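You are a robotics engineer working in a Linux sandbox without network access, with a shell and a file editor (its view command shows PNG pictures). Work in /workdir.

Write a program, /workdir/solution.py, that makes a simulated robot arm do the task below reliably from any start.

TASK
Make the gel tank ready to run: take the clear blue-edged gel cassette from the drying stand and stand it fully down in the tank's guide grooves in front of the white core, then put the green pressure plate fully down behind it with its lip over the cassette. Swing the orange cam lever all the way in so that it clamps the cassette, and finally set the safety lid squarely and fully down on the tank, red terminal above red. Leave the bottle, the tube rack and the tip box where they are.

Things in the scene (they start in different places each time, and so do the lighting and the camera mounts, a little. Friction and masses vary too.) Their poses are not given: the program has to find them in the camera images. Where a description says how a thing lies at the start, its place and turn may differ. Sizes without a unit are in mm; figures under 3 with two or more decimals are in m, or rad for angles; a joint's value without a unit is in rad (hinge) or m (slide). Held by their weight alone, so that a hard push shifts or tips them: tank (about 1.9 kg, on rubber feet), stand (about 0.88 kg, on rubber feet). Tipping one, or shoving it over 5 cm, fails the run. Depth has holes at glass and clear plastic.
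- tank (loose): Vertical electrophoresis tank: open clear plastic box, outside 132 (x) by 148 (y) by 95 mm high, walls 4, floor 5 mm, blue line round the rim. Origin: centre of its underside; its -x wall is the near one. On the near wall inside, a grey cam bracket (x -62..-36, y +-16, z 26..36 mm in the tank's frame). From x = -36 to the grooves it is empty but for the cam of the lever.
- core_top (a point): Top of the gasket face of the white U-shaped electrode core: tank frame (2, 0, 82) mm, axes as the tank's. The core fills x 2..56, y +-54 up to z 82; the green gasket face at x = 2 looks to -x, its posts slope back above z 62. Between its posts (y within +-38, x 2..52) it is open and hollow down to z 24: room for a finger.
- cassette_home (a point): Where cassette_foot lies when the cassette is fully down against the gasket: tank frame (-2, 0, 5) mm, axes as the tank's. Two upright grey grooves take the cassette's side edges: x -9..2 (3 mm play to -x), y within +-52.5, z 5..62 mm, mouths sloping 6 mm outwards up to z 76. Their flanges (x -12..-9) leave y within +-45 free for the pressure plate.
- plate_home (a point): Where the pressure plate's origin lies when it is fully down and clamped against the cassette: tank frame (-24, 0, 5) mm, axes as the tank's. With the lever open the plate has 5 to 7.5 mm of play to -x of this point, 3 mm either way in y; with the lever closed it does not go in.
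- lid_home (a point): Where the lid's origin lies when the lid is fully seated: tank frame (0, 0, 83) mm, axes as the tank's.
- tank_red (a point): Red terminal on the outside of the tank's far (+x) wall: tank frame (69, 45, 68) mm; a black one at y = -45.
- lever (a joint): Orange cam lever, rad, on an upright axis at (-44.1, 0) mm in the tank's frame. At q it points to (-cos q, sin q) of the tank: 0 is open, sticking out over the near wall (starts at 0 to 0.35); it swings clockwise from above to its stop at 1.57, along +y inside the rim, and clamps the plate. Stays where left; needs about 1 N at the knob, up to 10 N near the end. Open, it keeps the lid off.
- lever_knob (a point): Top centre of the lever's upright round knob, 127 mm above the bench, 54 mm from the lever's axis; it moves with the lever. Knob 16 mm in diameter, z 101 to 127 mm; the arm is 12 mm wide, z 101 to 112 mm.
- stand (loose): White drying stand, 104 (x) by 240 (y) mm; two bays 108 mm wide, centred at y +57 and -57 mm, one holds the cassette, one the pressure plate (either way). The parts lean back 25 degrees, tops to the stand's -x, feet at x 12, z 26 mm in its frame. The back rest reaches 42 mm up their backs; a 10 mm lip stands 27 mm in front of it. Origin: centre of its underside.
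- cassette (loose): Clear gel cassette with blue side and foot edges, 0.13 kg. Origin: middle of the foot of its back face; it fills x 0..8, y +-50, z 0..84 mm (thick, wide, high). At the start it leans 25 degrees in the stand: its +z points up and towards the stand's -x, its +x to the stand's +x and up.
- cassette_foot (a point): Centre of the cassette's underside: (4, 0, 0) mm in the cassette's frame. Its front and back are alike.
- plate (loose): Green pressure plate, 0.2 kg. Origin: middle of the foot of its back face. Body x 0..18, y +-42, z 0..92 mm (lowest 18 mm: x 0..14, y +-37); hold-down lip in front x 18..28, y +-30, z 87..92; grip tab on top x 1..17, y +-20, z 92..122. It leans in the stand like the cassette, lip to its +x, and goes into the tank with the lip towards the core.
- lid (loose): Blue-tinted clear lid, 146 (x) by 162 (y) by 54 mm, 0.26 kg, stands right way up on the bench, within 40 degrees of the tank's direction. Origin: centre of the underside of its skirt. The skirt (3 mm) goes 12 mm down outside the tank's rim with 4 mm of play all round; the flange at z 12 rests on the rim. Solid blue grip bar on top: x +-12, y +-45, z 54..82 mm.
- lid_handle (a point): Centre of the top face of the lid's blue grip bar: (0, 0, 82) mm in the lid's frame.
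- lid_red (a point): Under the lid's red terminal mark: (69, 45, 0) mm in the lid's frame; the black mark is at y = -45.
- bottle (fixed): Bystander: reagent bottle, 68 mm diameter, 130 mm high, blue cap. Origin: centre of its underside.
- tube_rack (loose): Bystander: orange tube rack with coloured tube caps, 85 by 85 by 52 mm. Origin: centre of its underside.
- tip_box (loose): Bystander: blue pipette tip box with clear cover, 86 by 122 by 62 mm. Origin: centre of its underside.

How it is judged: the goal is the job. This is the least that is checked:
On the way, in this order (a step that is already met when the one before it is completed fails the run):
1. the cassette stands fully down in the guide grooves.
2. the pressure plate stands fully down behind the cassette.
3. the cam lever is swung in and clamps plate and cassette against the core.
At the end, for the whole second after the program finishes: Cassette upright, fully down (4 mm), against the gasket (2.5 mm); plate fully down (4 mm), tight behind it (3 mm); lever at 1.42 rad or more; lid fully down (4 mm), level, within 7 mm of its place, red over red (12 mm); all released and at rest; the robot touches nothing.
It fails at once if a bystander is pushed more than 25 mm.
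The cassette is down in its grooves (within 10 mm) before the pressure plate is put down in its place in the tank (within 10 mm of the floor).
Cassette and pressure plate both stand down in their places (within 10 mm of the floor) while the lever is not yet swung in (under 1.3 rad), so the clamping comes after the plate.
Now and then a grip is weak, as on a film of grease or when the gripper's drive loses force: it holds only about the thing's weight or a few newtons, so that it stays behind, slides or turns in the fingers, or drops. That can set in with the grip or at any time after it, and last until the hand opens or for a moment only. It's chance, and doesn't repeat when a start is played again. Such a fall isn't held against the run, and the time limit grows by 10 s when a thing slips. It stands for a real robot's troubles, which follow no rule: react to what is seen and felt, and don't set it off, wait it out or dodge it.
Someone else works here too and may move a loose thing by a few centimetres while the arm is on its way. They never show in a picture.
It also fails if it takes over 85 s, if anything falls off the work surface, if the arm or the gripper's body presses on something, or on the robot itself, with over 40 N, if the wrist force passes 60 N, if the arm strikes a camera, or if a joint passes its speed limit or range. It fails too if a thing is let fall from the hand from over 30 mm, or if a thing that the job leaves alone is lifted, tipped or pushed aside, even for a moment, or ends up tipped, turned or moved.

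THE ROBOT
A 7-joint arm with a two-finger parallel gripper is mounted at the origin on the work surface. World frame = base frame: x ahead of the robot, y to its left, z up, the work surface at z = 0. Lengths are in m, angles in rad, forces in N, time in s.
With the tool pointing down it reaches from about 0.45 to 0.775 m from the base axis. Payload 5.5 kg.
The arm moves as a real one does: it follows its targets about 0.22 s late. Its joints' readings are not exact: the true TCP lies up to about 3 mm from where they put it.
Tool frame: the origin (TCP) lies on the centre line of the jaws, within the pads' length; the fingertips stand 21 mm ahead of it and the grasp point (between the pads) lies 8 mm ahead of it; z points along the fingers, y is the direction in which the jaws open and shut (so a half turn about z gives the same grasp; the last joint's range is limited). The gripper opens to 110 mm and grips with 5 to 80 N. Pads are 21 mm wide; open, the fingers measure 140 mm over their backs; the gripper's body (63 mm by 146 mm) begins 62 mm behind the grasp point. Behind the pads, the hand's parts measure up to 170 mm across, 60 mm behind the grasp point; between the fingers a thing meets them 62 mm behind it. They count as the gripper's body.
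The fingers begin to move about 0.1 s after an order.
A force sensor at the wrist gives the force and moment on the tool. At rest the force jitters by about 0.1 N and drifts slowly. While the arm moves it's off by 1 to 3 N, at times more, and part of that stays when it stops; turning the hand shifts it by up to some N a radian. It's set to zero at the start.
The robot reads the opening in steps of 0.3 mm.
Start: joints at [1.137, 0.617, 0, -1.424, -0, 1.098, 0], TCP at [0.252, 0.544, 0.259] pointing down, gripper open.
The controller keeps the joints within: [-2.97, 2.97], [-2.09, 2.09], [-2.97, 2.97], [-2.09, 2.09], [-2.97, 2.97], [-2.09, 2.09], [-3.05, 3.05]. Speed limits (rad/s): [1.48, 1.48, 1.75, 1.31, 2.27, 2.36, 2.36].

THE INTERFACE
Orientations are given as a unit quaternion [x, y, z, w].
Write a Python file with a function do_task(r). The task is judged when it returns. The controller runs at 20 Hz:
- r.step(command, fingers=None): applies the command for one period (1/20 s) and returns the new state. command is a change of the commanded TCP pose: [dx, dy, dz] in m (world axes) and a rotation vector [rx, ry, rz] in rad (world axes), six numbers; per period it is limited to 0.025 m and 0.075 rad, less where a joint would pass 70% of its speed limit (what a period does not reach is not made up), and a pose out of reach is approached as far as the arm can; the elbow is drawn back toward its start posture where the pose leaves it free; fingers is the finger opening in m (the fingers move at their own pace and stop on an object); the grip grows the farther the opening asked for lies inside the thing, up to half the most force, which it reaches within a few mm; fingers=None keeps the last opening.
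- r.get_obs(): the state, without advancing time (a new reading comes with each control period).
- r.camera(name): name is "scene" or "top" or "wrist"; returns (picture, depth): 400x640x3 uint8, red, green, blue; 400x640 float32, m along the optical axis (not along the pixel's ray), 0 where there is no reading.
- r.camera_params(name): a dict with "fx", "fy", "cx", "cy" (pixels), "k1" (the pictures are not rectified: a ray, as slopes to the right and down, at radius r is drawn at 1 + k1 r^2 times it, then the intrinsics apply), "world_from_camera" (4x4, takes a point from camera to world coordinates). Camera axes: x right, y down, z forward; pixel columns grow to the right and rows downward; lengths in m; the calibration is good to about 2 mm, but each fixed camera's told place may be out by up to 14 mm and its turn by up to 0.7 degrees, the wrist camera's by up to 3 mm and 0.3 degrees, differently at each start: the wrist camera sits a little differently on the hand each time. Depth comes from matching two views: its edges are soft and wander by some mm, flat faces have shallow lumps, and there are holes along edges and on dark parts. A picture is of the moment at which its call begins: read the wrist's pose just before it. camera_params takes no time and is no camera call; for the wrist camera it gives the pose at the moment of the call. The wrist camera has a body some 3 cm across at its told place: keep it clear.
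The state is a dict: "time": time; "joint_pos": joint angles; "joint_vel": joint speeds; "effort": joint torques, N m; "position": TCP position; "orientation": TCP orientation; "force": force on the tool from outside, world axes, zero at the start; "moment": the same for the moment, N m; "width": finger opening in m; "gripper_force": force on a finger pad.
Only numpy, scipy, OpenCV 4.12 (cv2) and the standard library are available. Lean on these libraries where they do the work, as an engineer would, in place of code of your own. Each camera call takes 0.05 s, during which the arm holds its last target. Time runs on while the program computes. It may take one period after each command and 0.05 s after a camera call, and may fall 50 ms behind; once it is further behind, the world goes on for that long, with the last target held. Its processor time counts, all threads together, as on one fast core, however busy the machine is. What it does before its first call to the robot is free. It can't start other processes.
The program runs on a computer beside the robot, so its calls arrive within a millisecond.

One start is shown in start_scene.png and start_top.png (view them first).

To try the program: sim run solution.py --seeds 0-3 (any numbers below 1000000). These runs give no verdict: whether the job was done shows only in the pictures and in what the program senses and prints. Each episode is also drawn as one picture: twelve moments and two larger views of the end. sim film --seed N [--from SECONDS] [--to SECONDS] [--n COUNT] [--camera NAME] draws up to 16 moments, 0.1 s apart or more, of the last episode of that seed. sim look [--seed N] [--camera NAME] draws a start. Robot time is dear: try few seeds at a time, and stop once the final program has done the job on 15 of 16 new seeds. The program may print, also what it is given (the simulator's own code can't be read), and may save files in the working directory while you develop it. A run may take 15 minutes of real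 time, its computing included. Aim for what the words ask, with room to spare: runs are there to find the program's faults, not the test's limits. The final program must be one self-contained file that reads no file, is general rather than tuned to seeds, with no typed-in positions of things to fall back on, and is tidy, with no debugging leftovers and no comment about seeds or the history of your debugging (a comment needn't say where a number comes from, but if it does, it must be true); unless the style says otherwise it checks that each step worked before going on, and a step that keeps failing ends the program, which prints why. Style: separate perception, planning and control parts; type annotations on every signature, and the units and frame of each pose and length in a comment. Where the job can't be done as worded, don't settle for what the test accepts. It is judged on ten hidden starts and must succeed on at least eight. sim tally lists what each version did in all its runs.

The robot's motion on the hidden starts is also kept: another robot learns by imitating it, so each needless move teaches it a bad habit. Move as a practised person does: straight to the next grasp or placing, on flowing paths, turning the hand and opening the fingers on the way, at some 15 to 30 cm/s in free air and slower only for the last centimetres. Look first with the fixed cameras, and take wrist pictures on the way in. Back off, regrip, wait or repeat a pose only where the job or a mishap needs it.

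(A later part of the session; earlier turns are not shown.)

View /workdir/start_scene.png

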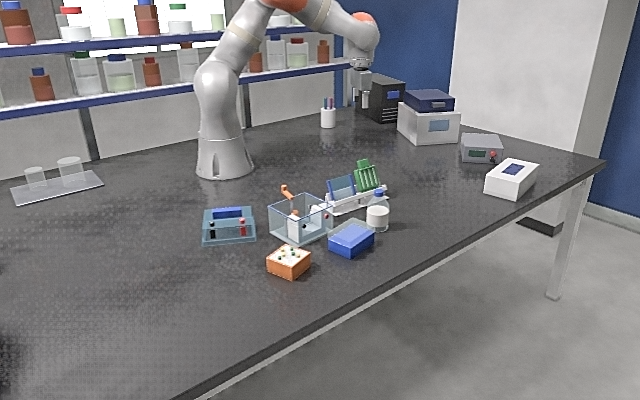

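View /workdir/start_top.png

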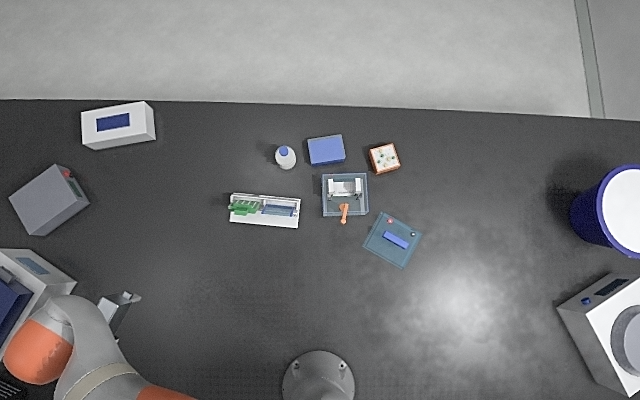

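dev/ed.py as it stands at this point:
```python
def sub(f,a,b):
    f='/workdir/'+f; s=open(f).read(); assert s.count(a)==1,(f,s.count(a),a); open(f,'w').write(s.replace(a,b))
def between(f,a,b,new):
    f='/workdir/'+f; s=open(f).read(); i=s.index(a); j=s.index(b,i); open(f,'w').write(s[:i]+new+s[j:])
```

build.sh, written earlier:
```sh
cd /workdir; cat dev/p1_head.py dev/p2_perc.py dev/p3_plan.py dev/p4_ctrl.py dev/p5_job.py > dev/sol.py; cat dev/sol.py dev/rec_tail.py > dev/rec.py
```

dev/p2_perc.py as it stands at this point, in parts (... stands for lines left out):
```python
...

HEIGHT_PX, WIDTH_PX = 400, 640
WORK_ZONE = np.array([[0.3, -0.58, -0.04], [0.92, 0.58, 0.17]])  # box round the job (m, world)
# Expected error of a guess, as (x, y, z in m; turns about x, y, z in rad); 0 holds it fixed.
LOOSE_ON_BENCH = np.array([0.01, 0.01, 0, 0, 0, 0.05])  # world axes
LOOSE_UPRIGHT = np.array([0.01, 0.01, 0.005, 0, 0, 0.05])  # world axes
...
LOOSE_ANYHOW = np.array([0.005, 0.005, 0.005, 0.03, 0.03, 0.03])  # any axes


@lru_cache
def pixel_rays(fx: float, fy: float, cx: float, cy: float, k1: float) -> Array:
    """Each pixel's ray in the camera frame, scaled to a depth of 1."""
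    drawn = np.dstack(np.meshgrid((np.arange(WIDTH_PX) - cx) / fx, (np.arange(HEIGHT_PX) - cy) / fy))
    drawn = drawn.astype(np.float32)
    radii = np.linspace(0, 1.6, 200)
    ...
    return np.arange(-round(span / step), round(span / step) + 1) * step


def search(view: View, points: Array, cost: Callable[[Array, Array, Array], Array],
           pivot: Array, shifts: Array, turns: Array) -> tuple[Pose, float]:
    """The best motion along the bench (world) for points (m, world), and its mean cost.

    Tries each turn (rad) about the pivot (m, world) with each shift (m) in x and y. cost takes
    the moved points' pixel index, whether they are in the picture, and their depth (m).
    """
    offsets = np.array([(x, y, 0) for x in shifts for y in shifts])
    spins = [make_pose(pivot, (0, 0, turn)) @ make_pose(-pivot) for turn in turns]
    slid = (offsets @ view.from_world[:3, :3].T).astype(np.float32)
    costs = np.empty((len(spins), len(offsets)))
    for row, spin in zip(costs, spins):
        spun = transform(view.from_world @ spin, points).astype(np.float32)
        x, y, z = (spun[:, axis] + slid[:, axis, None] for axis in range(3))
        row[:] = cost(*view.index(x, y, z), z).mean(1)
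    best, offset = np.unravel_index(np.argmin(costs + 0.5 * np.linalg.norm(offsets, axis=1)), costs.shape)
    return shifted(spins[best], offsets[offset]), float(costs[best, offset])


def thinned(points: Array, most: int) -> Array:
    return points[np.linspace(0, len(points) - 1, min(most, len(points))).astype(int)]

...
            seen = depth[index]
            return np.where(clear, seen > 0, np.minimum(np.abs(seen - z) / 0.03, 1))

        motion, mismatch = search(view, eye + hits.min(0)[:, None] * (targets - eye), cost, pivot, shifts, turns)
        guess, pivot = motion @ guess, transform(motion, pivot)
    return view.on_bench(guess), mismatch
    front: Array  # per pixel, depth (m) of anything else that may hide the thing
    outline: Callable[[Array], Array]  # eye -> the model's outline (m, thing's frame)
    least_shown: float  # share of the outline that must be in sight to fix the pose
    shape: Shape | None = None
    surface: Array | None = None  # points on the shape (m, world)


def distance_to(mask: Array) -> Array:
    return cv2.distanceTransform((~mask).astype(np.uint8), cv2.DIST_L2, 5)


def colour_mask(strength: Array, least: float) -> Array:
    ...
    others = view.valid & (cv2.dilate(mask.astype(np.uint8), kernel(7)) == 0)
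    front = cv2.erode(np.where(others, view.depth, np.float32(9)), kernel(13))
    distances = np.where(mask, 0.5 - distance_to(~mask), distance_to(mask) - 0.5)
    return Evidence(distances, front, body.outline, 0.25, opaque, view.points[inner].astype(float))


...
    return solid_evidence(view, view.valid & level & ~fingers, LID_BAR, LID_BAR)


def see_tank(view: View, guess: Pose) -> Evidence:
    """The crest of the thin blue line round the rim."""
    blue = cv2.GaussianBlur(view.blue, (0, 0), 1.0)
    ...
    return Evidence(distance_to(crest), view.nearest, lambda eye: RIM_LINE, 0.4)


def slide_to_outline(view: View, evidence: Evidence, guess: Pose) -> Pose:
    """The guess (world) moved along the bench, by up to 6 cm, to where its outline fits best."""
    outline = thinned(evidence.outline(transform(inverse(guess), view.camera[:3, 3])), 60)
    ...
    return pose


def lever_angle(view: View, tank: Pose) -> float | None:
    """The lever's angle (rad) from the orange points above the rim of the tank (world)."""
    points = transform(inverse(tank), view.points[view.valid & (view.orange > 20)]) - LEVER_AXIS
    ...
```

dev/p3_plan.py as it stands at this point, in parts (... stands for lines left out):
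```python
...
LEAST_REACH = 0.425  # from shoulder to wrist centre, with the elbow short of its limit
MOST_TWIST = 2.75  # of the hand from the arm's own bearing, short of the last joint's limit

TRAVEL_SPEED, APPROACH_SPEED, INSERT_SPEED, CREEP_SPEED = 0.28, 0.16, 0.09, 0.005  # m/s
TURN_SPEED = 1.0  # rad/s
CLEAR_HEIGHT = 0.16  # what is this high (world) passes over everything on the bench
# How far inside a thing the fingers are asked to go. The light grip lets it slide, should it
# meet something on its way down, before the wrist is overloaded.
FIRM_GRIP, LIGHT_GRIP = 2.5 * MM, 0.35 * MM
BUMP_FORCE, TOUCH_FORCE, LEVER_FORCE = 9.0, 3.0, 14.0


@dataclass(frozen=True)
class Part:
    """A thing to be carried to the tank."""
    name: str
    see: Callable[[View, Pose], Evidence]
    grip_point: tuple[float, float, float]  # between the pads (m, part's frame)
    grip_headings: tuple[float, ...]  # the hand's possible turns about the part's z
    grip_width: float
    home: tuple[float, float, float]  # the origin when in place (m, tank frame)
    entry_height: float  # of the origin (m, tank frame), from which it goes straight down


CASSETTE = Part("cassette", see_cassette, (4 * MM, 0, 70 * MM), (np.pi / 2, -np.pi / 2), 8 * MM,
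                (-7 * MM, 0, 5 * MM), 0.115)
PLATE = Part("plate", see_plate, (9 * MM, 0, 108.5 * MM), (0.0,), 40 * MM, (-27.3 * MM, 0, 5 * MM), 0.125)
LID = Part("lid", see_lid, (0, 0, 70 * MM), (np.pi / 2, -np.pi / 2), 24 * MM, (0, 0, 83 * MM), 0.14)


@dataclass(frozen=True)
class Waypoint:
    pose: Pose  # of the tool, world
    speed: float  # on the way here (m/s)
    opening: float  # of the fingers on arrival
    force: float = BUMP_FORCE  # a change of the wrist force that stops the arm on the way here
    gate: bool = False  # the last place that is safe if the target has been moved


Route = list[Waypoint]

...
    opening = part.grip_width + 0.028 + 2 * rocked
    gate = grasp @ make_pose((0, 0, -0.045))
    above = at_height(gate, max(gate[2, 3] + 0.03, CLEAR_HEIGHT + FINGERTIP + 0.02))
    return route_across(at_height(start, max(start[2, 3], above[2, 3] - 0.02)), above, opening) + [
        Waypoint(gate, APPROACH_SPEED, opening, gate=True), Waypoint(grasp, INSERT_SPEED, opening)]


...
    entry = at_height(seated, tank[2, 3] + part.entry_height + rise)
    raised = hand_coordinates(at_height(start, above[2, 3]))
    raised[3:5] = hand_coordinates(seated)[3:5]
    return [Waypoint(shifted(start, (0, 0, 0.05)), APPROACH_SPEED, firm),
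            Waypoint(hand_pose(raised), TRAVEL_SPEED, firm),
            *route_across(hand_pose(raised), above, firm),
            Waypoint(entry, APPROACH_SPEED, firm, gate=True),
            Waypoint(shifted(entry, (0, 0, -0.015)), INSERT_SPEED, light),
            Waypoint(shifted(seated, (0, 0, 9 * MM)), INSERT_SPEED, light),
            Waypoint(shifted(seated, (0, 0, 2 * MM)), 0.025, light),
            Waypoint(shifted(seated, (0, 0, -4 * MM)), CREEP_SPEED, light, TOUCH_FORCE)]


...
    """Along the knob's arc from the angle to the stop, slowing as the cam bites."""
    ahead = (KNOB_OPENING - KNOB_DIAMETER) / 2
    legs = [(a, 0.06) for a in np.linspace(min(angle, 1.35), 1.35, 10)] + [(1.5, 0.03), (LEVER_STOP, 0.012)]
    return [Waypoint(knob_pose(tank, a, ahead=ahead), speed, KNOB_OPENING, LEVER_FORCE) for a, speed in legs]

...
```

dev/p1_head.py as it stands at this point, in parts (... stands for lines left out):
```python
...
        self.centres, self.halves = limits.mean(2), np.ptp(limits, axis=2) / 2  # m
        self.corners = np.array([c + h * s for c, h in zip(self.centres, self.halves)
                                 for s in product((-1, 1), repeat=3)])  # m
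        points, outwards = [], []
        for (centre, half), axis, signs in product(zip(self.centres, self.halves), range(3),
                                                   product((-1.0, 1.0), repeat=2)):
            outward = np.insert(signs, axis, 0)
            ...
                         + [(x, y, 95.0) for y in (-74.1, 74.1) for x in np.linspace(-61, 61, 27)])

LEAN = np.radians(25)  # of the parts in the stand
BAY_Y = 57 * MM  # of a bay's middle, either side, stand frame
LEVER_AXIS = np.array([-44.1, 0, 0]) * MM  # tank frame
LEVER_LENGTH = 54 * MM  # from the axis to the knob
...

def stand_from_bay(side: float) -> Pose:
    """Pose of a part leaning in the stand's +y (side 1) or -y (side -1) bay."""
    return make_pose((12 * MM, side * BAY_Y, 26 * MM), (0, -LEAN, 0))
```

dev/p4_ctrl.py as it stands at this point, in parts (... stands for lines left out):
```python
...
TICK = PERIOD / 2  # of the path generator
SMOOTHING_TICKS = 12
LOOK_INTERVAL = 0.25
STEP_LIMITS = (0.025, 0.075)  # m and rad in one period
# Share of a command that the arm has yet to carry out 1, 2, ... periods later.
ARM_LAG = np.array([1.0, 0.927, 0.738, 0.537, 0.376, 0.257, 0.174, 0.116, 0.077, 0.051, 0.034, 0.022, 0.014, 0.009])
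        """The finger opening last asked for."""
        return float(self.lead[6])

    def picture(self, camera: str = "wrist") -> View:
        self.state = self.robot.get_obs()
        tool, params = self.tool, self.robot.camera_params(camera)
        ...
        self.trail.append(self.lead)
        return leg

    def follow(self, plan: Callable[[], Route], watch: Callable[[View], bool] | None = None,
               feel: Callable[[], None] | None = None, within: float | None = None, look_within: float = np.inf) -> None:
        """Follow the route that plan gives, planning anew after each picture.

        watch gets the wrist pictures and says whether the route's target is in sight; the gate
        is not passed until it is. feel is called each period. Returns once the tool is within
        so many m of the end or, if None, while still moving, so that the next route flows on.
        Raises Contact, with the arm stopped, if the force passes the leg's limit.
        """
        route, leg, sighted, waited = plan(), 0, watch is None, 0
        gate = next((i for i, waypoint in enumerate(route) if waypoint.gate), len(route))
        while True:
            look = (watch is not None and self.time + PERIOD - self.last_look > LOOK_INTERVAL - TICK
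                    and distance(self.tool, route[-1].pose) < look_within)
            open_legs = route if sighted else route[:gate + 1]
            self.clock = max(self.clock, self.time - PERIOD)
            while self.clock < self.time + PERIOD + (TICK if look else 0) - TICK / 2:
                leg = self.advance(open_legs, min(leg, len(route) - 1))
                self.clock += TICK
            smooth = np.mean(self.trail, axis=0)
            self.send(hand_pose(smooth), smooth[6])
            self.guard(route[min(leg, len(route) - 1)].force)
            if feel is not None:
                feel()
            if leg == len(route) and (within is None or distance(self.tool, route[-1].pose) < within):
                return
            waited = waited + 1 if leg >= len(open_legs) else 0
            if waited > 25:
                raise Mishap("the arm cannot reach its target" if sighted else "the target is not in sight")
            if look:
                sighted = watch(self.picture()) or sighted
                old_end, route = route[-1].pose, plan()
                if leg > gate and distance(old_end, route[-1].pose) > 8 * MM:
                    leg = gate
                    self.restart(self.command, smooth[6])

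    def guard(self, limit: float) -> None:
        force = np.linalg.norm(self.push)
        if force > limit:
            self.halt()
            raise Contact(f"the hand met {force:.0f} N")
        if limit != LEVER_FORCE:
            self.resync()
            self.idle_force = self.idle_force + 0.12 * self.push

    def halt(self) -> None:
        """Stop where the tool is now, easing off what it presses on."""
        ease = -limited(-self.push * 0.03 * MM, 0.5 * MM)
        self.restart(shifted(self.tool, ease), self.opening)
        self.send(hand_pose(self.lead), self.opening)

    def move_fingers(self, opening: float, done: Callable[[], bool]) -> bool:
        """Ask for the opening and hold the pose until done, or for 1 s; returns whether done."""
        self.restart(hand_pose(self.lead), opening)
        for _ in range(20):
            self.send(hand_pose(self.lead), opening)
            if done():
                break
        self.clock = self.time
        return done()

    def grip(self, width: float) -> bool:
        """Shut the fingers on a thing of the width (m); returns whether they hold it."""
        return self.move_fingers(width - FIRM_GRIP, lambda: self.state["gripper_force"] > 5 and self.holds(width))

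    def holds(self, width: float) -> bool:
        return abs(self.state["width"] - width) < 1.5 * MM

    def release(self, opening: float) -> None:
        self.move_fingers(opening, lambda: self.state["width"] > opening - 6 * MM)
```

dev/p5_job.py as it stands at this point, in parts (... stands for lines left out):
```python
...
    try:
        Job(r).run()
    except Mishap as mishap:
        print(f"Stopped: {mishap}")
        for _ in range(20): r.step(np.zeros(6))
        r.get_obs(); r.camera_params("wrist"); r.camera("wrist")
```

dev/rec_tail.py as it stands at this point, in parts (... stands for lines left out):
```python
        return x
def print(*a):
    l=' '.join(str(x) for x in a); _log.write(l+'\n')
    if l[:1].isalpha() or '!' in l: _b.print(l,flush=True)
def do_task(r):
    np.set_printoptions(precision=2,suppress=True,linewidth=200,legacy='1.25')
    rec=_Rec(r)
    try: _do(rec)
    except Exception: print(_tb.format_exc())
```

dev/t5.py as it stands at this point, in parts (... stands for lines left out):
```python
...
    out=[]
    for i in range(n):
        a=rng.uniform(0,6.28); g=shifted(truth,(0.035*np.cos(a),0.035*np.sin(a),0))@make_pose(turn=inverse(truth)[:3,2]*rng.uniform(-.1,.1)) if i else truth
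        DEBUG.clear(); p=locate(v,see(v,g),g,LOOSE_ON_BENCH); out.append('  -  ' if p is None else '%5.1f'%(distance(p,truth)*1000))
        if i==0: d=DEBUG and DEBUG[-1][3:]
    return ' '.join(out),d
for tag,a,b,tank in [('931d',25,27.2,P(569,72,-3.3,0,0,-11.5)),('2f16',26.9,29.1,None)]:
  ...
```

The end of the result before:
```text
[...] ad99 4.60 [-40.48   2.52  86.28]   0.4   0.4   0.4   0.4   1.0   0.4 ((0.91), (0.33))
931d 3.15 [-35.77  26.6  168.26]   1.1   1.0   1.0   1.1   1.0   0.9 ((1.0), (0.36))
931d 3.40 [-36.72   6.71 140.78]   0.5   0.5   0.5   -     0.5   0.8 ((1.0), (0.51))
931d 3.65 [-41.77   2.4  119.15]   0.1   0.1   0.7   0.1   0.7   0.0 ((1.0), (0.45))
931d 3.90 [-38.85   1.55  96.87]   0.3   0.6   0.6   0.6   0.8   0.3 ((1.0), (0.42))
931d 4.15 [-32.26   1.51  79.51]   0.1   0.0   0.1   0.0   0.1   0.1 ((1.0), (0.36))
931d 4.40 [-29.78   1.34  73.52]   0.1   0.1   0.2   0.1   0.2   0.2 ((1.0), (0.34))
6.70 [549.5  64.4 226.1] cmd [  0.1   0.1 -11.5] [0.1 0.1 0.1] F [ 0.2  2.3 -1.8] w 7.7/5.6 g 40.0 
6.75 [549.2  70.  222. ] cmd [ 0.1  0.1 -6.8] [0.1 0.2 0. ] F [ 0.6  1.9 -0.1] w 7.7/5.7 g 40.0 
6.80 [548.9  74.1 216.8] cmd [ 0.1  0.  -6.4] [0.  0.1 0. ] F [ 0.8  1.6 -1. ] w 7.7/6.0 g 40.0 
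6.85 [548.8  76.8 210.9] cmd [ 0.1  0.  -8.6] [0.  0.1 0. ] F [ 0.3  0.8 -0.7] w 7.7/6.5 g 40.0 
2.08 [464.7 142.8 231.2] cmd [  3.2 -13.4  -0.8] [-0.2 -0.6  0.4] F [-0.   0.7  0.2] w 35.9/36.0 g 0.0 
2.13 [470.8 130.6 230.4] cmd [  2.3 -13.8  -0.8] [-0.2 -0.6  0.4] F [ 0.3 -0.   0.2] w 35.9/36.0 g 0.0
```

```bash
cd /workdir/dev; python3 - <<'E'
from ed import *
P='dev/p2_perc.py'
between(P,"# Expected error of a guess","\n\n\n@lru_cache",'''

@dataclass(frozen=True)
class Doubt:
    """How far a thing may be from a guess, in axes whose x-y plane is the one it can slide in."""
    spread: tuple[float, ...]  # usual error along (m) and about (rad) x, y and z; 0 holds it fixed
    slide: float  # largest shift along x and y (m)
    turn: float  # largest turn about z (rad)


ON_BENCH = Doubt((0.01, 0.01, 0, 0, 0, 0.05), 0.065, 0.21)  # world axes
DISTURBED = Doubt((0.01, 0.01, 0.01, 0.1, 0.1, 0.1), 0.03, 0.21)  # world axes
IN_HAND = Doubt((0.005, 0.005, 0.001, 0.004, 0.004, 0.05), 0.025, 0.63)  # z along the jaws''')
between(P,"def search(","def thinned",'''def search(view: View, points: Array, cost: Callable[[Array, Array, Array], Array],
           axes: Pose, shifts: Array, turns: Array) -> tuple[Pose, float]:
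    """The best motion (world) of points (m, world) in the x-y plane of axes (world), and its mean cost.

    Tries each turn (rad) with each shift (m) along x and y. cost takes the moved points' pixel
    index, whether they are in the picture, and their depth (m).
    """
    offsets = np.array([(x, y) for x in shifts for y in shifts]) @ axes[:3, :2].T
    spins = [axes @ make_pose(turn=(0, 0, turn)) @ inverse(axes) for turn in turns]
    slid = (offsets @ view.from_world[:3, :3].T).astype(np.float32)
    costs = np.empty((len(spins), len(offsets)))
    for row, spin in zip(costs, spins):
        spun = transform(view.from_world @ spin, points).astype(np.float32)
        x, y, z = (spun[:, axis] + slid[:, axis, None] for axis in range(3))
        row[:] = cost(*view.index(x, y, z), z).mean(1)
    best, offset = np.unravel_index(np.argmin(costs + 0.5 * np.linalg.norm(offsets, axis=1)), costs.shape)
    return shifted(spins[best], offsets[offset]), float(costs[best, offset])


''')
sub(P,"        motion, mismatch = search(view, eye + hits.min(0)[:, None] * (targets - eye), cost, pivot, shifts, turns)","        points = eye + hits.min(0)[:, None] * (targets - eye)\n        motion, mismatch = search(view, points, cost, make_pose(pivot), shifts, turns)")
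between(P,"def slide_to_outline","def lever_angle",'''def slide_into_place(view: View, evidence: Evidence, guess: Pose, axes: Pose, doubt: Doubt) -> Pose:
    """The motion (world) within the doubt that best lays the guess (world) on the evidence."""
    outline = thinned(evidence.outline(transform(inverse(guess), view.camera[:3, 3])), 56)
    tops = np.zeros((0, 3)) if evidence.shape is None else np.resize(evidence.shape.tops, (12, 3))
    points, is_top = transform(guess, np.vstack([outline, tops])), np.arange(len(outline) + len(tops)) >= len(outline)
    distances, front, depth = np.abs(evidence.distances).ravel(), evidence.front.ravel(), view.depth.ravel()

    def cost(index: Array, inside: Array, z: Array) -> Array:
        miss = np.where(is_top, np.abs(depth[index] - z) / 2, distances[index] * z / view.lens[0])  # m
        return np.where(inside & (front[index] > z - 0.01), np.minimum(miss / (6 * MM), 1), 0.55)

    rough, _ = search(view, points, cost, axes, steps(doubt.slide, 0.005), steps(doubt.turn, 0.07))
    fine, _ = search(view, transform(rough, points), cost, rough @ axes, steps(0.004, 0.002), steps(0.05, 0.025))
    return fine @ rough


def fit(view: View, evidence: Evidence, guess: Pose, axes: Pose, doubt: Doubt) -> tuple[Pose, float]:
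    """The pose (world) next to the guess (world) that fits the evidence, and their agreement from 0 to 1."""
    outline = evidence.outline(transform(inverse(guess), view.camera[:3, 3]))
    x, y, z = transform(view.from_world @ guess, outline).T
    index, inside = view.index(x, y, z)
    shown = inside & (evidence.front.ravel()[index] > z - 0.008)
    if shown.sum() < max(12, evidence.least_shown * len(outline)):
        return guess, 0.0
    outline, surface = thinned(outline[shown], 120), evidence.surface
    if evidence.shape is not None:
        surface = thinned(surface[evidence.shape.gap(transform(inverse(guess), surface)) < 0.008], 150)
    spread = np.array(doubt.spread)
    in_axes = inverse(axes) @ guess

    def pose_at(scaled: Array) -> Pose:
        change = np.zeros(6)
        change[spread > 0] = scaled * spread[spread > 0]
        return axes @ make_pose(change[:3], change[3:]) @ in_axes

    def misses(pose: Pose) -> Array:
        """Distance (px) of each outline point from the outline in the picture."""
        u, v = view.pixels(*transform(view.from_world @ pose, outline).T)
        return map_coordinates(evidence.distances, [v, u], order=1, mode="nearest", output=float)

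    def gaps(pose: Pose) -> Array:
        """Distance (m) of each depth point from the shape."""
        return np.zeros(0) if evidence.shape is None else evidence.shape.gap(transform(inverse(pose), surface))

    def residuals(scaled: Array) -> Array:
        pose = pose_at(scaled)
        return np.r_[robust(misses(pose) / 1.5), 0.7 * robust(gaps(pose) / MM), scaled]

    pose = pose_at(least_squares(residuals, np.zeros(np.count_nonzero(spread)), method="lm",
                                 ftol=1e-3, xtol=1e-3, x_scale=1.0).x)
    if evidence.shape is not None and np.sum(np.abs(gaps(pose)) < 2 * MM) < 6:
        return pose, 0.0
    return pose, float(np.mean(np.abs(misses(pose)) < 2.5))


def robust(errors: Array) -> Array:
    """Residuals whose squares are the Cauchy loss of the errors."""
    return np.sign(errors) * np.sqrt(np.log1p(errors ** 2))


def locate(view: View, evidence: Evidence, guess: Pose, doubt: Doubt, axes: Pose | None = None) -> Pose | None:
    """Pose (world) of a thing within the doubt of the guess (world), or None if it is not seen there.

    The doubt is in the given axes (world), else in the world's, put at the guess.
    """
    axes = make_pose(guess[:3, 3]) if axes is None else axes
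    pose, agreement = fit(view, evidence, guess, axes, doubt)
    if agreement < 0.85:
        motion = slide_into_place(view, evidence, guess, axes, doubt)
        other, other_agreement = fit(view, evidence, motion @ guess, motion @ axes, doubt)
        if other_agreement > agreement + 0.1:
            pose, agreement = other, other_agreement
    return pose if agreement > 0.62 else None


def top_is_at(view: View, pose: Pose, top: Sequence[float]) -> bool:
    """Whether depth shows a part's top face where it would be at the pose (world).

    top is a patch of that face, (x0, x1, y0, y1, z) in mm in the part's frame, and its mirror in y.
    """
    x, y, z = (view.points_in(pose)[view.valid] / MM).T
    x0, x1, y0, y1, height = top
    errors = z[(x > x0) & (x < x1) & (np.abs(y) > y0) & (np.abs(y) < y1) & (np.abs(z - height) < 12)] - height
    return len(errors) >= 15 and np.mean(np.abs(errors) < 2.5) > 0.7


''')
between(P,"    shape: Shape | None = None\n","\n\ndef distance_to","    shape: Shape | None = None  # of what gives depth\n    surface: Array | None = None  # depth points (m, world) that may lie on it\n")
sub(P,"    return Evidence(distances, front, body.outline, 0.25, opaque, view.points[inner].astype(float))","    surface = thinned(view.points[inner], 4000).astype(float)\n    surface = surface[np.unique(np.round(surface / (3 * MM)) @ (1, 1e3, 1e6), return_index=True)[1]]\n    return Evidence(distances, front, body.outline, 0.25, opaque, surface)")
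sub(P,"def see_tank(view: View, guess: Pose)","def see_tank(view: View)")
sub('dev/p1_head.py',"        points, outwards = [], []\n","        tops = self.centres + self.halves * (0, 0, 1)\n        self.tops = tops[tops[:, 2] == tops[:, 2].max()]  # middles of the highest faces (m)\n        points, outwards = [], []\n")

L='dev/p3_plan.py'
sub(L,"    home: tuple","    top: tuple[float, ...]  # a patch of its top face, as top_is_at takes it (mm, part's frame)\n    home: tuple")
between(L,"CASSETTE = Part(","\n\n@dataclass(frozen=True)\nclass Waypoint",'''CASSETTE = Part("cassette", see_cassette, (4 * MM, 0, 70 * MM), (np.pi / 2, -np.pi / 2), 8 * MM,
                (1.5, 6.5, 44.5, 48.5, 84.5), (-7 * MM, 0, 5 * MM), 0.115)
PLATE = Part("plate", see_plate, (9 * MM, 0, 108.5 * MM), (0.0,), 40 * MM,
             (5, 13, 0, 15, 122), (-27.3 * MM, 0, 5 * MM), 0.125)
LID = Part("lid", see_lid, (0, 0, 70 * MM), (np.pi / 2, -np.pi / 2), 24 * MM,
           (-7, 7, 22, 39, 82), (0, 0, 83 * MM), 0.14)
''')
sub(L,"    gate: bool = False  # the last place that is safe if the target has been moved\n","    gate: bool = False  # the last place that is safe if the target has been moved\n    look: bool = True  # whether pictures may be taken on the way here\n")
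sub(L,"BUMP_FORCE, TOUCH_FORCE, LEVER_FORCE = 9.0, 3.0, 14.0","BUMP_FORCE, TOUCH_FORCE, PUSH_FORCE = 9.0, 3.0, 20.0")
s=open('/workdir/'+L).read().replace("LEVER_FORCE","PUSH_FORCE").replace("0.09, 0.005  # m/s","0.09, 0.004  # m/s"); open('/workdir/'+L,'w').write(s)
sub(L,"Waypoint(shifted(start, (0, 0, 0.05)), APPROACH_SPEED, firm),","Waypoint(at_height(start, min(start[2, 3] + 0.05, above[2, 3])), APPROACH_SPEED, firm, PUSH_FORCE),")
sub(L,"0.025, light),","0.025, light, look=False),")
sub(L,"light, TOUCH_FORCE)]","light, TOUCH_FORCE, look=False)]")
sub(L,'''    return route_across(at_height(start, max(start[2, 3], above[2, 3] - 0.02)), above, opening) + [
        Waypoint(gate, APPROACH_SPEED, opening, gate=True), Waypoint(grasp, INSERT_SPEED, opening)]''','''    descent = [Waypoint(gate, APPROACH_SPEED, opening, gate=True), Waypoint(grasp, INSERT_SPEED, opening)]
    return route_across(at_height(start, max(start[2, 3], above[2, 3] - 0.02)), above, opening) + descent''')
C='dev/p4_ctrl.py'
between(C,"    def follow(","    def halt",'''    def follow(self, plan: Callable[[], Route], watch: Callable[[View], bool] | None = None,
               feel: Callable[[], None] | None = None, within: float | None = None,
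               look_within: float = np.inf) -> None:
        """Follow the route that plan gives, planning anew after each picture.

        watch gets wrist pictures, from look_within (m) of the end on, and says whether the target
        is in sight; the gate is not passed until it is. feel is called each period. Returns once
        the tool is within so many m of the end or, if None, while it is still moving, so that the
        next route flows on. Raises Contact, with the arm stopped, if the force passes a leg's limit.
        """
        route, leg, waited = plan(), 0, 0
        gate = next((index for index, waypoint in enumerate(route) if waypoint.gate), len(route))
        in_sight = ever_seen = gate_open = watch is None
        while True:
            gate_open = gate_open or (leg >= gate and (in_sight or (ever_seen and waited > PATIENCE / 2)))
            legs = route if gate_open else route[:gate + 1]
            leg = min(leg, len(route) - 1)
            look = (watch is not None and route[leg].look and self.time + PERIOD + TICK > self.last_look + LOOK_INTERVAL
                    and distance(self.tool, route[-1].pose) < look_within)
            leg = self.drive(legs, leg, look)
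            self.guard(route[min(leg, len(route) - 1)].force)
            if feel is not None:
                feel()
            if leg == len(route) and (within is None or distance(self.tool, route[-1].pose) < within):
                return
            waited = waited + 1 if leg >= len(legs) else 0
            if waited > PATIENCE:
                raise Mishap("the arm cannot reach its target" if leg == len(route) else "the target is not in sight")
            if look:
                in_sight = watch(self.picture())
                ever_seen = ever_seen or in_sight
                old_end, route = route[-1].pose, plan()
                if leg > gate and distance(old_end, route[-1].pose) > 8 * MM:
                    leg, gate_open = gate, False
                    self.restart(blend(self.tool, self.command, 0.5), self.opening)

    def drive(self, route: Route, leg: int, look: bool) -> int:
        """Command one period along the route; returns the leg that the lead point is then on.

        The arm holds its target during a picture, so half of that time is made up beforehand.
        """
        self.clock = max(self.clock, self.time - PERIOD)
        while self.clock < self.time + PERIOD + (TICK if look else 0) - TICK / 2:
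            leg = self.advance(route, leg)
            self.clock += TICK
        smooth = np.mean(self.trail, axis=0)
        self.send(hand_pose(smooth), smooth[6])
        self.resync()
        return leg

    def guard(self, limit: float) -> None:
        force = np.linalg.norm(self.push)
        if force > limit:
            self.halt()
            raise Contact(f"the hand met {force:.0f} N")
        self.idle_force = self.idle_force + 0.12 * limited(self.push, TOUCH_FORCE)

''')
sub(C,"STEP_LIMITS =","PATIENCE = 24  # periods for which the arm waits at a gate or for the end of a route\nSTEP_LIMITS =")
between(C,"    def grip(","    def release",'''    def grip(self, width: float) -> bool:
        """Shut the fingers on a thing of the width (m); returns whether they hold it firmly."""
        return self.move_fingers(width - FIRM_GRIP, lambda: self.state["gripper_force"] > 20 and self.holds(width))

    def holds(self, width: float) -> bool:
        """Whether the fingers press on a thing of the width (m)."""
        return abs(self.state["width"] - width) < 1.5 * MM and self.state["gripper_force"] > 0.1

''')
sub(C,"    def picture(",'''    @property
    def goal(self) -> Pose:
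        """Where the last route ends (world)."""
        return hand_pose(self.lead)

    def picture(''')
s=open('/workdir/'+C).read(); i=s.index("    def picture("); s=s[:i]+s[i:].replace("hand_pose(self.lead)","self.goal"); open('/workdir/'+C,'w').write(s)
E
cat > p5_job.py <<'E'
# ======================================================================================
# Job
# ======================================================================================

ATTEMPTS = 5
JAW_AXES = make_pose((0, 0, GRASP_POINT), (np.pi / 2, 0, 0))  # z along the jaws, tool frame


class Job:
    """The steps of the job, and what is believed about the things (all poses in the world frame)."""

    def __init__(self, robot: Any) -> None:
        self.arm = Arm(robot)
        top = self.arm.picture("top")
        self.arm.mount = calibrate_mount(self.arm.picture())
        self.tank = survey_tank(top)
        self.lever = 0.0  # rad
        cassette, plate = survey_stand(top)
        self.poses = {CASSETTE: cassette, PLATE: plate, LID: survey_lid(top, self.tank)}
        # The height above the bench (m) of each part that still stands as it did at the start.
        self.rest_heights = {CASSETTE: BAY_Z, PLATE: BAY_Z, LID: 0.0}
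        self.tool_from_part: Pose | None = None  # while a part is held
        self.trim = 0.0  # of the plate's seat along the tank's x (m)

    def run(self) -> None:
        self.install(CASSETTE)
        self.install(PLATE)
        self.clamp()
        self.install(LID)

    def report(self, text: str) -> None:
        print(f"{self.arm.time:5.1f} s: {text}")

    # ---- Keeping the beliefs up to date ----

    def watch_tank(self, view: View) -> bool:
        tank = locate(view, see_tank(view), view.on_bench(self.tank), ON_BENCH)
        if tank is not None:
            angle = lever_angle(view, tank)
            self.tank, self.lever = tank, self.lever if angle is None else angle
        return tank is not None

    def watch_part(self, part: Part, view: View) -> bool:
        guess, doubt = self.poses[part], DISTURBED
        if part in self.rest_heights:
            guess, doubt = shifted(view.on_bench(guess), (0, 0, self.rest_heights[part])), ON_BENCH
        pose = locate(view, part.see(view, guess), guess, doubt)
        if pose is not None:
            if part is CASSETTE and part in self.rest_heights:  # the plate shares its stand
                self.poses[PLATE] = pose @ inverse(self.poses[part]) @ self.poses[PLATE]
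            self.poses[part] = pose
        return pose is not None

    def watch_load(self, part: Part, view: View) -> bool:
        """Follow the tank, and the held part as long as the tank does not hide its foot."""
        guess = view.tool @ self.tool_from_part
        in_tank = (inverse(self.tank) @ guess)[:3, 3]
        if np.linalg.norm(in_tank[:2]) < 0.06 and in_tank[2] < part.entry_height - 0.025:
            return self.watch_tank(view)
        pose = locate(view, part.see(view, guess), guess, IN_HAND, view.tool @ JAW_AXES)
        if pose is not None:
            slip = distance(pose, guess)
            if slip > 3 * MM:
                self.report(f"the {part.name} has slipped {slip / MM:.0f} mm in the fingers")
            self.tool_from_part = inverse(view.tool) @ blend(guess, pose, 1.0 if slip > 3 * MM else 0.3)
        return self.watch_tank(view) and pose is not None

    def seat(self, part: Part) -> Pose:
        return self.tank @ make_pose(part.home) @ make_pose((self.trim if part is PLATE else 0, 0, 0))

    def looks_seated(self, part: Part) -> bool:
        view = self.arm.picture()
        self.watch_tank(view)
        return top_is_at(view, self.seat(part), part.top)

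    # ---- Cassette, plate and lid ----

    def install(self, part: Part) -> None:
        for _ in range(ATTEMPTS):
            try:
                if self.tool_from_part is None:
                    self.pick(part)
                self.set_down(part)
                self.let_go(part)
                break
            except Mishap as mishap:
                self.report(f"{part.name}: {mishap}")
                if self.recover(part):
                    break
        else:
            raise Mishap(f"the {part.name} is not in place after {ATTEMPTS} attempts")
        self.report(f"the {part.name} is in place")

    def pick(self, part: Part) -> None:
        arm, start = self.arm, self.arm.goal
        heading = choose_heading(part, self.poses[part], self.tank, start)
        arm.follow(lambda: route_to_grasp(part, start, self.poses[part], heading),
                   lambda view: self.watch_part(part, view), within=1.5 * MM, look_within=0.25)
        self.rest_heights.pop(part, None)
        if not arm.grip(part.grip_width):
            raise Mishap("the fingers have no firm hold")
        grasp, gripped = plan_grasp(part, self.poses[part], heading)
        self.tool_from_part = inverse(grasp) @ gripped

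    def set_down(self, part: Part) -> None:
        """Carry the held part to the tank and lower it until it touches its seat."""
        arm, start = self.arm, self.arm.goal
        felt: deque[bool] = deque([True], maxlen=2)

        def feel() -> None:
            felt.append(arm.holds(part.grip_width))
            if not any(felt):
                raise Mishap("it has left the fingers")

        try:
            arm.follow(lambda: route_to_seat(part, start, self.tool_from_part, self.tank, self.seat(part)),
                       lambda view: self.watch_load(part, view), feel, within=1 * MM)
        except Contact as contact:
            short = (arm.tool @ self.tool_from_part - self.seat(part))[:3, 3]
            if np.linalg.norm(short) > 3 * MM and not self.looks_seated(part):
                if part is PLATE and np.linalg.norm(short[:2]) < 5 * MM:
                    # High up it has caught on the cassette in front, lower down on the cam behind.
                    self.trim += -1.5 * MM if short[2] > 58 * MM else 1.5 * MM
                raise Mishap(f"{contact}, {np.linalg.norm(short) / MM:.0f} mm short of its seat") from contact

    def let_go(self, part: Part) -> None:
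        arm = self.arm
        self.poses[part], self.tool_from_part = arm.tool @ self.tool_from_part, None
        arm.release(part.grip_width + 0.013)
        route = route_up(arm.goal, arm.opening, 0.2 if part is LID else 0.145)
        arm.follow(lambda: route, within=3 * MM if part is LID else None)
        if not self.looks_seated(part):
            raise Mishap("it does not look fully down")

    def recover(self, part: Part) -> bool:
        """Get clear after a mishap and find out how things stand; returns whether the part is in place."""
        arm = self.arm
        arm.halt()
        if self.tool_from_part is not None and arm.holds(part.grip_width):
            rise = (arm.tool - arm.tool @ self.tool_from_part)[2, 3]  # of the tool above the part's origin
            route = route_up(arm.goal, arm.opening, CLEAR_HEIGHT + rise - FINGERTIP)
            arm.follow(lambda: route, lambda view: self.watch_load(part, view), within=3 * MM)
            return False
        self.tool_from_part = None
        self.rest_heights.pop(part, None)
        arm.release(max(arm.opening, part.grip_width + 0.013))
        route = route_up(arm.goal, arm.opening, CLEAR_HEIGHT)
        arm.follow(lambda: route, within=5 * MM)
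        if self.looks_seated(part):
            return True
        if not self.watch_part(part, arm.picture()):
            raise Mishap(f"the {part.name} cannot be found")
        return False

    # ---- Lever ----

    def clamp(self) -> None:
        for _ in range(ATTEMPTS):
            try:
                self.swing_lever()
            except Mishap as mishap:
                self.report(f"lever: {mishap}")
            self.arm.follow(lambda: route_off_knob(self.tank, self.lever))
            if self.watch_tank(self.arm.picture()) and self.lever > LEVER_CLAMPED:
                self.report(f"the lever is in at {self.lever:.2f} rad")
                return
        raise Mishap(f"the lever is at {self.lever:.2f} rad after {ATTEMPTS} attempts")

    def swing_lever(self) -> None:
        self.arm.follow(lambda: route_to_knob(self.tank, self.lever), self.watch_tank, within=8 * MM)
        angle = self.lever
        self.arm.follow(lambda: route_of_swing(self.tank, angle), self.watch_tank, within=1 * MM)


def do_task(r: Any) -> None:
    try:
        Job(r).run()
    except Mishap as mishap:
        print(f"Stopped: {mishap}")
E
python3 - <<'E'
from ed import *
H='dev/p1_head.py'
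sub(H,"BAY_Y = 57 * MM  # of a bay's middle, either side, stand frame","BAY_X, BAY_Y, BAY_Z = 12 * MM, 57 * MM, 26 * MM  # of a part's foot in the +y bay, stand frame")
sub(H,"make_pose((12 * MM, side * BAY_Y, 26 * MM)","make_pose((BAY_X, side * BAY_Y, BAY_Z)")
R='dev/rec_tail.py'
sub(R,"    if l[:1].isalpha() or '!' in l: _b.print(l,flush=True)","    if not l.startswith('#'): _b.print(l,flush=True)")
sub(R,"def do_task(r):",'''def D(p): return None if p is None else np.r_[p[:3,3]*1000, np.degrees(Rotation.from_matrix(p[:3,:3]).as_rotvec())].round(1)
_fit=fit; _ag=[]
def fit(*a):
    x=_fit(*a); _ag.append(round(x[1],2)); return x
def _wrap(name,show):
    f=getattr(Job,name)
    def g(self,*a):
        _ag.clear(); x=f(self,*a); print('# %.2f'%self.arm.time,name,x,*show(self,*a),_ag); return x
    setattr(Job,name,g)
_wrap('watch_tank',lambda s,v:(D(s.tank),round(s.lever,3)))
_wrap('watch_part',lambda s,p,v:(p.name,D(s.poses[p])))
_wrap('watch_load',lambda s,p,v:(D(s.tool_from_part),D(inverse(s.seat(p))@v.tool@s.tool_from_part),round(s.arm.state['gripper_force'],1)))
_wrap('set_down',lambda s,p:(D(inverse(s.seat(p))@s.arm.tool@s.tool_from_part),s.arm.push))
_wrap('pick',lambda s,p:(s.arm.state['joint_pos'],s.arm.push))
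_wrap('looks_seated',lambda s,p:())
def do_task(r):''')
sub(R,"    try: _do(rec)\n","    try: _do(rec); rec.get_obs(); rec.camera_params('wrist'); rec.camera('wrist')\n")
E
sh build.sh; cd ..; sed -i 's/LOOSE_ON_BENCH/ON_BENCH/; s/DEBUG.clear(); //; s/d=DEBUG and DEBUG\[-1\]\[3:\]/d=0/; s/,see_tank)/,lambda v,g:see_tank(v))/' dev/t5.py; python3 dev/t5.py
```

```text
931d 25.25 [-50.29 162.49 237.8 ]   1.6   1.5   1.6   1.6   1.6   1.6 0
931d 25.50 [-30.01  98.08 240.23]   1.0   1.1   1.0  13.0   1.0   1.1 0
931d 25.75 [-10.53  35.37 238.38]   1.5   1.5   1.5   1.5   1.5   1.5 0
931d 26.00 [ -1.77   4.4  220.62]   0.8   0.8   0.8   0.8   0.8   0.8 0
931d 26.25 [ -0.88  -0.87 197.03]   0.9   0.9   0.9   0.9   0.9   0.9 0
931d 26.50 [ -0.88  -0.81 176.58]   1.1   1.1   1.1   1.1   1.1   1.1 0
931d 26.75 [ -0.98  -0.53 165.65]   0.8   0.8   0.8   0.8   0.8   0.8 0
931d 27.00 [ -1.03  -0.55 161.78]   0.8   0.8   0.8   0.8   0.9   0.8 0
2f16 26.97 [-22.92 209.47 240.44]   -     -     -     -     -     -   0
2f16 27.22 [-15.11 140.07 240.44]   1.3   1.3   1.3   1.3   1.3   1.3 0
2f16 27.47 [ -7.21  70.83 240.36]   1.2   1.1   1.2   1.1   1.1   1.1 0
2f16 27.72 [ -1.21  16.87 232.13]   1.0   1.0   1.0   1.0   1.0   1.0 0
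2f16 27.97 [  0.11   0.96 209.62]   0.6   0.6   0.6   0.6   0.6   0.6 0
2f16 28.22 [  0.1   -1.26 186.98]   0.4   0.4   0.4   0.4   0.4   0.4 0
2f16 28.47 [ -0.12  -1.5  170.83]   0.5   0.5   0.5   0.6   0.4   0.5 0
2f16 28.72 [ -0.18  -1.53 164.05]   -     -     -     -     -     -   0
2f16 28.97 [ -0.16  -1.53 161.72]   -     -     -     -     -     -   0
978b 3.65 [-56.26 148.58 187.05]   -     -     -     -     -     -   0
978b 3.90 [-55.59  79.51 182.04]   0.8   0.9   0.8   0.8   0.9   0.8 0
978b 4.15 [-56.07  33.17 165.29]   0.1   0.4   0.7   0.4   0.3   0.4 0
978b 4.40 [-56.49  22.42 134.25]   0.3   0.5   0.6   0.5   0.5   0.6 0
978b 4.65 [-55.96  19.47 118.85]   0.1   0.1   0.2   0.4   0.2   0.3 0
978b 4.90 [-50.02  11.2  108.02]   0.1   0.1   0.1   0.3   0.3   0.1 0
978b 5.15 [-40.78   6.42  90.29]   0.0   0.1   0.2   0.1   0.1   0.1 0
ad99 3.10 [-37.75  92.29 183.07]   -     -     -     -     -     -   0
ad99 3.35 [-47.6   42.74 169.12]   0.3  14.0   3.4   0.3   3.4   3.4 0
ad99 3.60 [-53.79  15.99 137.22]   0.6   0.6   0.6   0.6   2.5   -   0
ad99 3.85 [-56.01   7.19 119.1 ]   0.2   0.3   0.4   0.3   0.3   0.4 0
ad99 4.10 [-55.79   4.43 114.54]   0.4   0.2   0.2   0.2   0.3   0.3 0
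ad99 4.35 [-50.23   3.33 103.69]   0.3   0.4   0.2   0.3   0.3   0.4 0
ad99 4.60 [-40.48   2.52  86.28]   0.4   0.4   0.4   0.4   0.2   0.5 0
931d 3.15 [-35.77  26.6  168.26]   1.1   1.0   1.1   1.1   1.0   1.3 0
931d 3.40 [-36.72   6.71 140.78]   0.5   0.5   0.6   0.5   0.5   0.6 0
931d 3.65 [-41.77   2.4  119.15]   0.1   0.1   -     0.2   0.7   0.1 0
931d 3.90 [-38.85   1.55  96.87]   0.3   0.5   0.5   0.4   0.6   0.6 0
931d 4.15 [-32.26   1.51  79.51]   0.1   0.0   0.1   0.1   0.0   0.1 0
931d 4.40 [-29.78   1.34  73.52]   0.1   0.1   0.1   0.2   0.2   0.2 0
```

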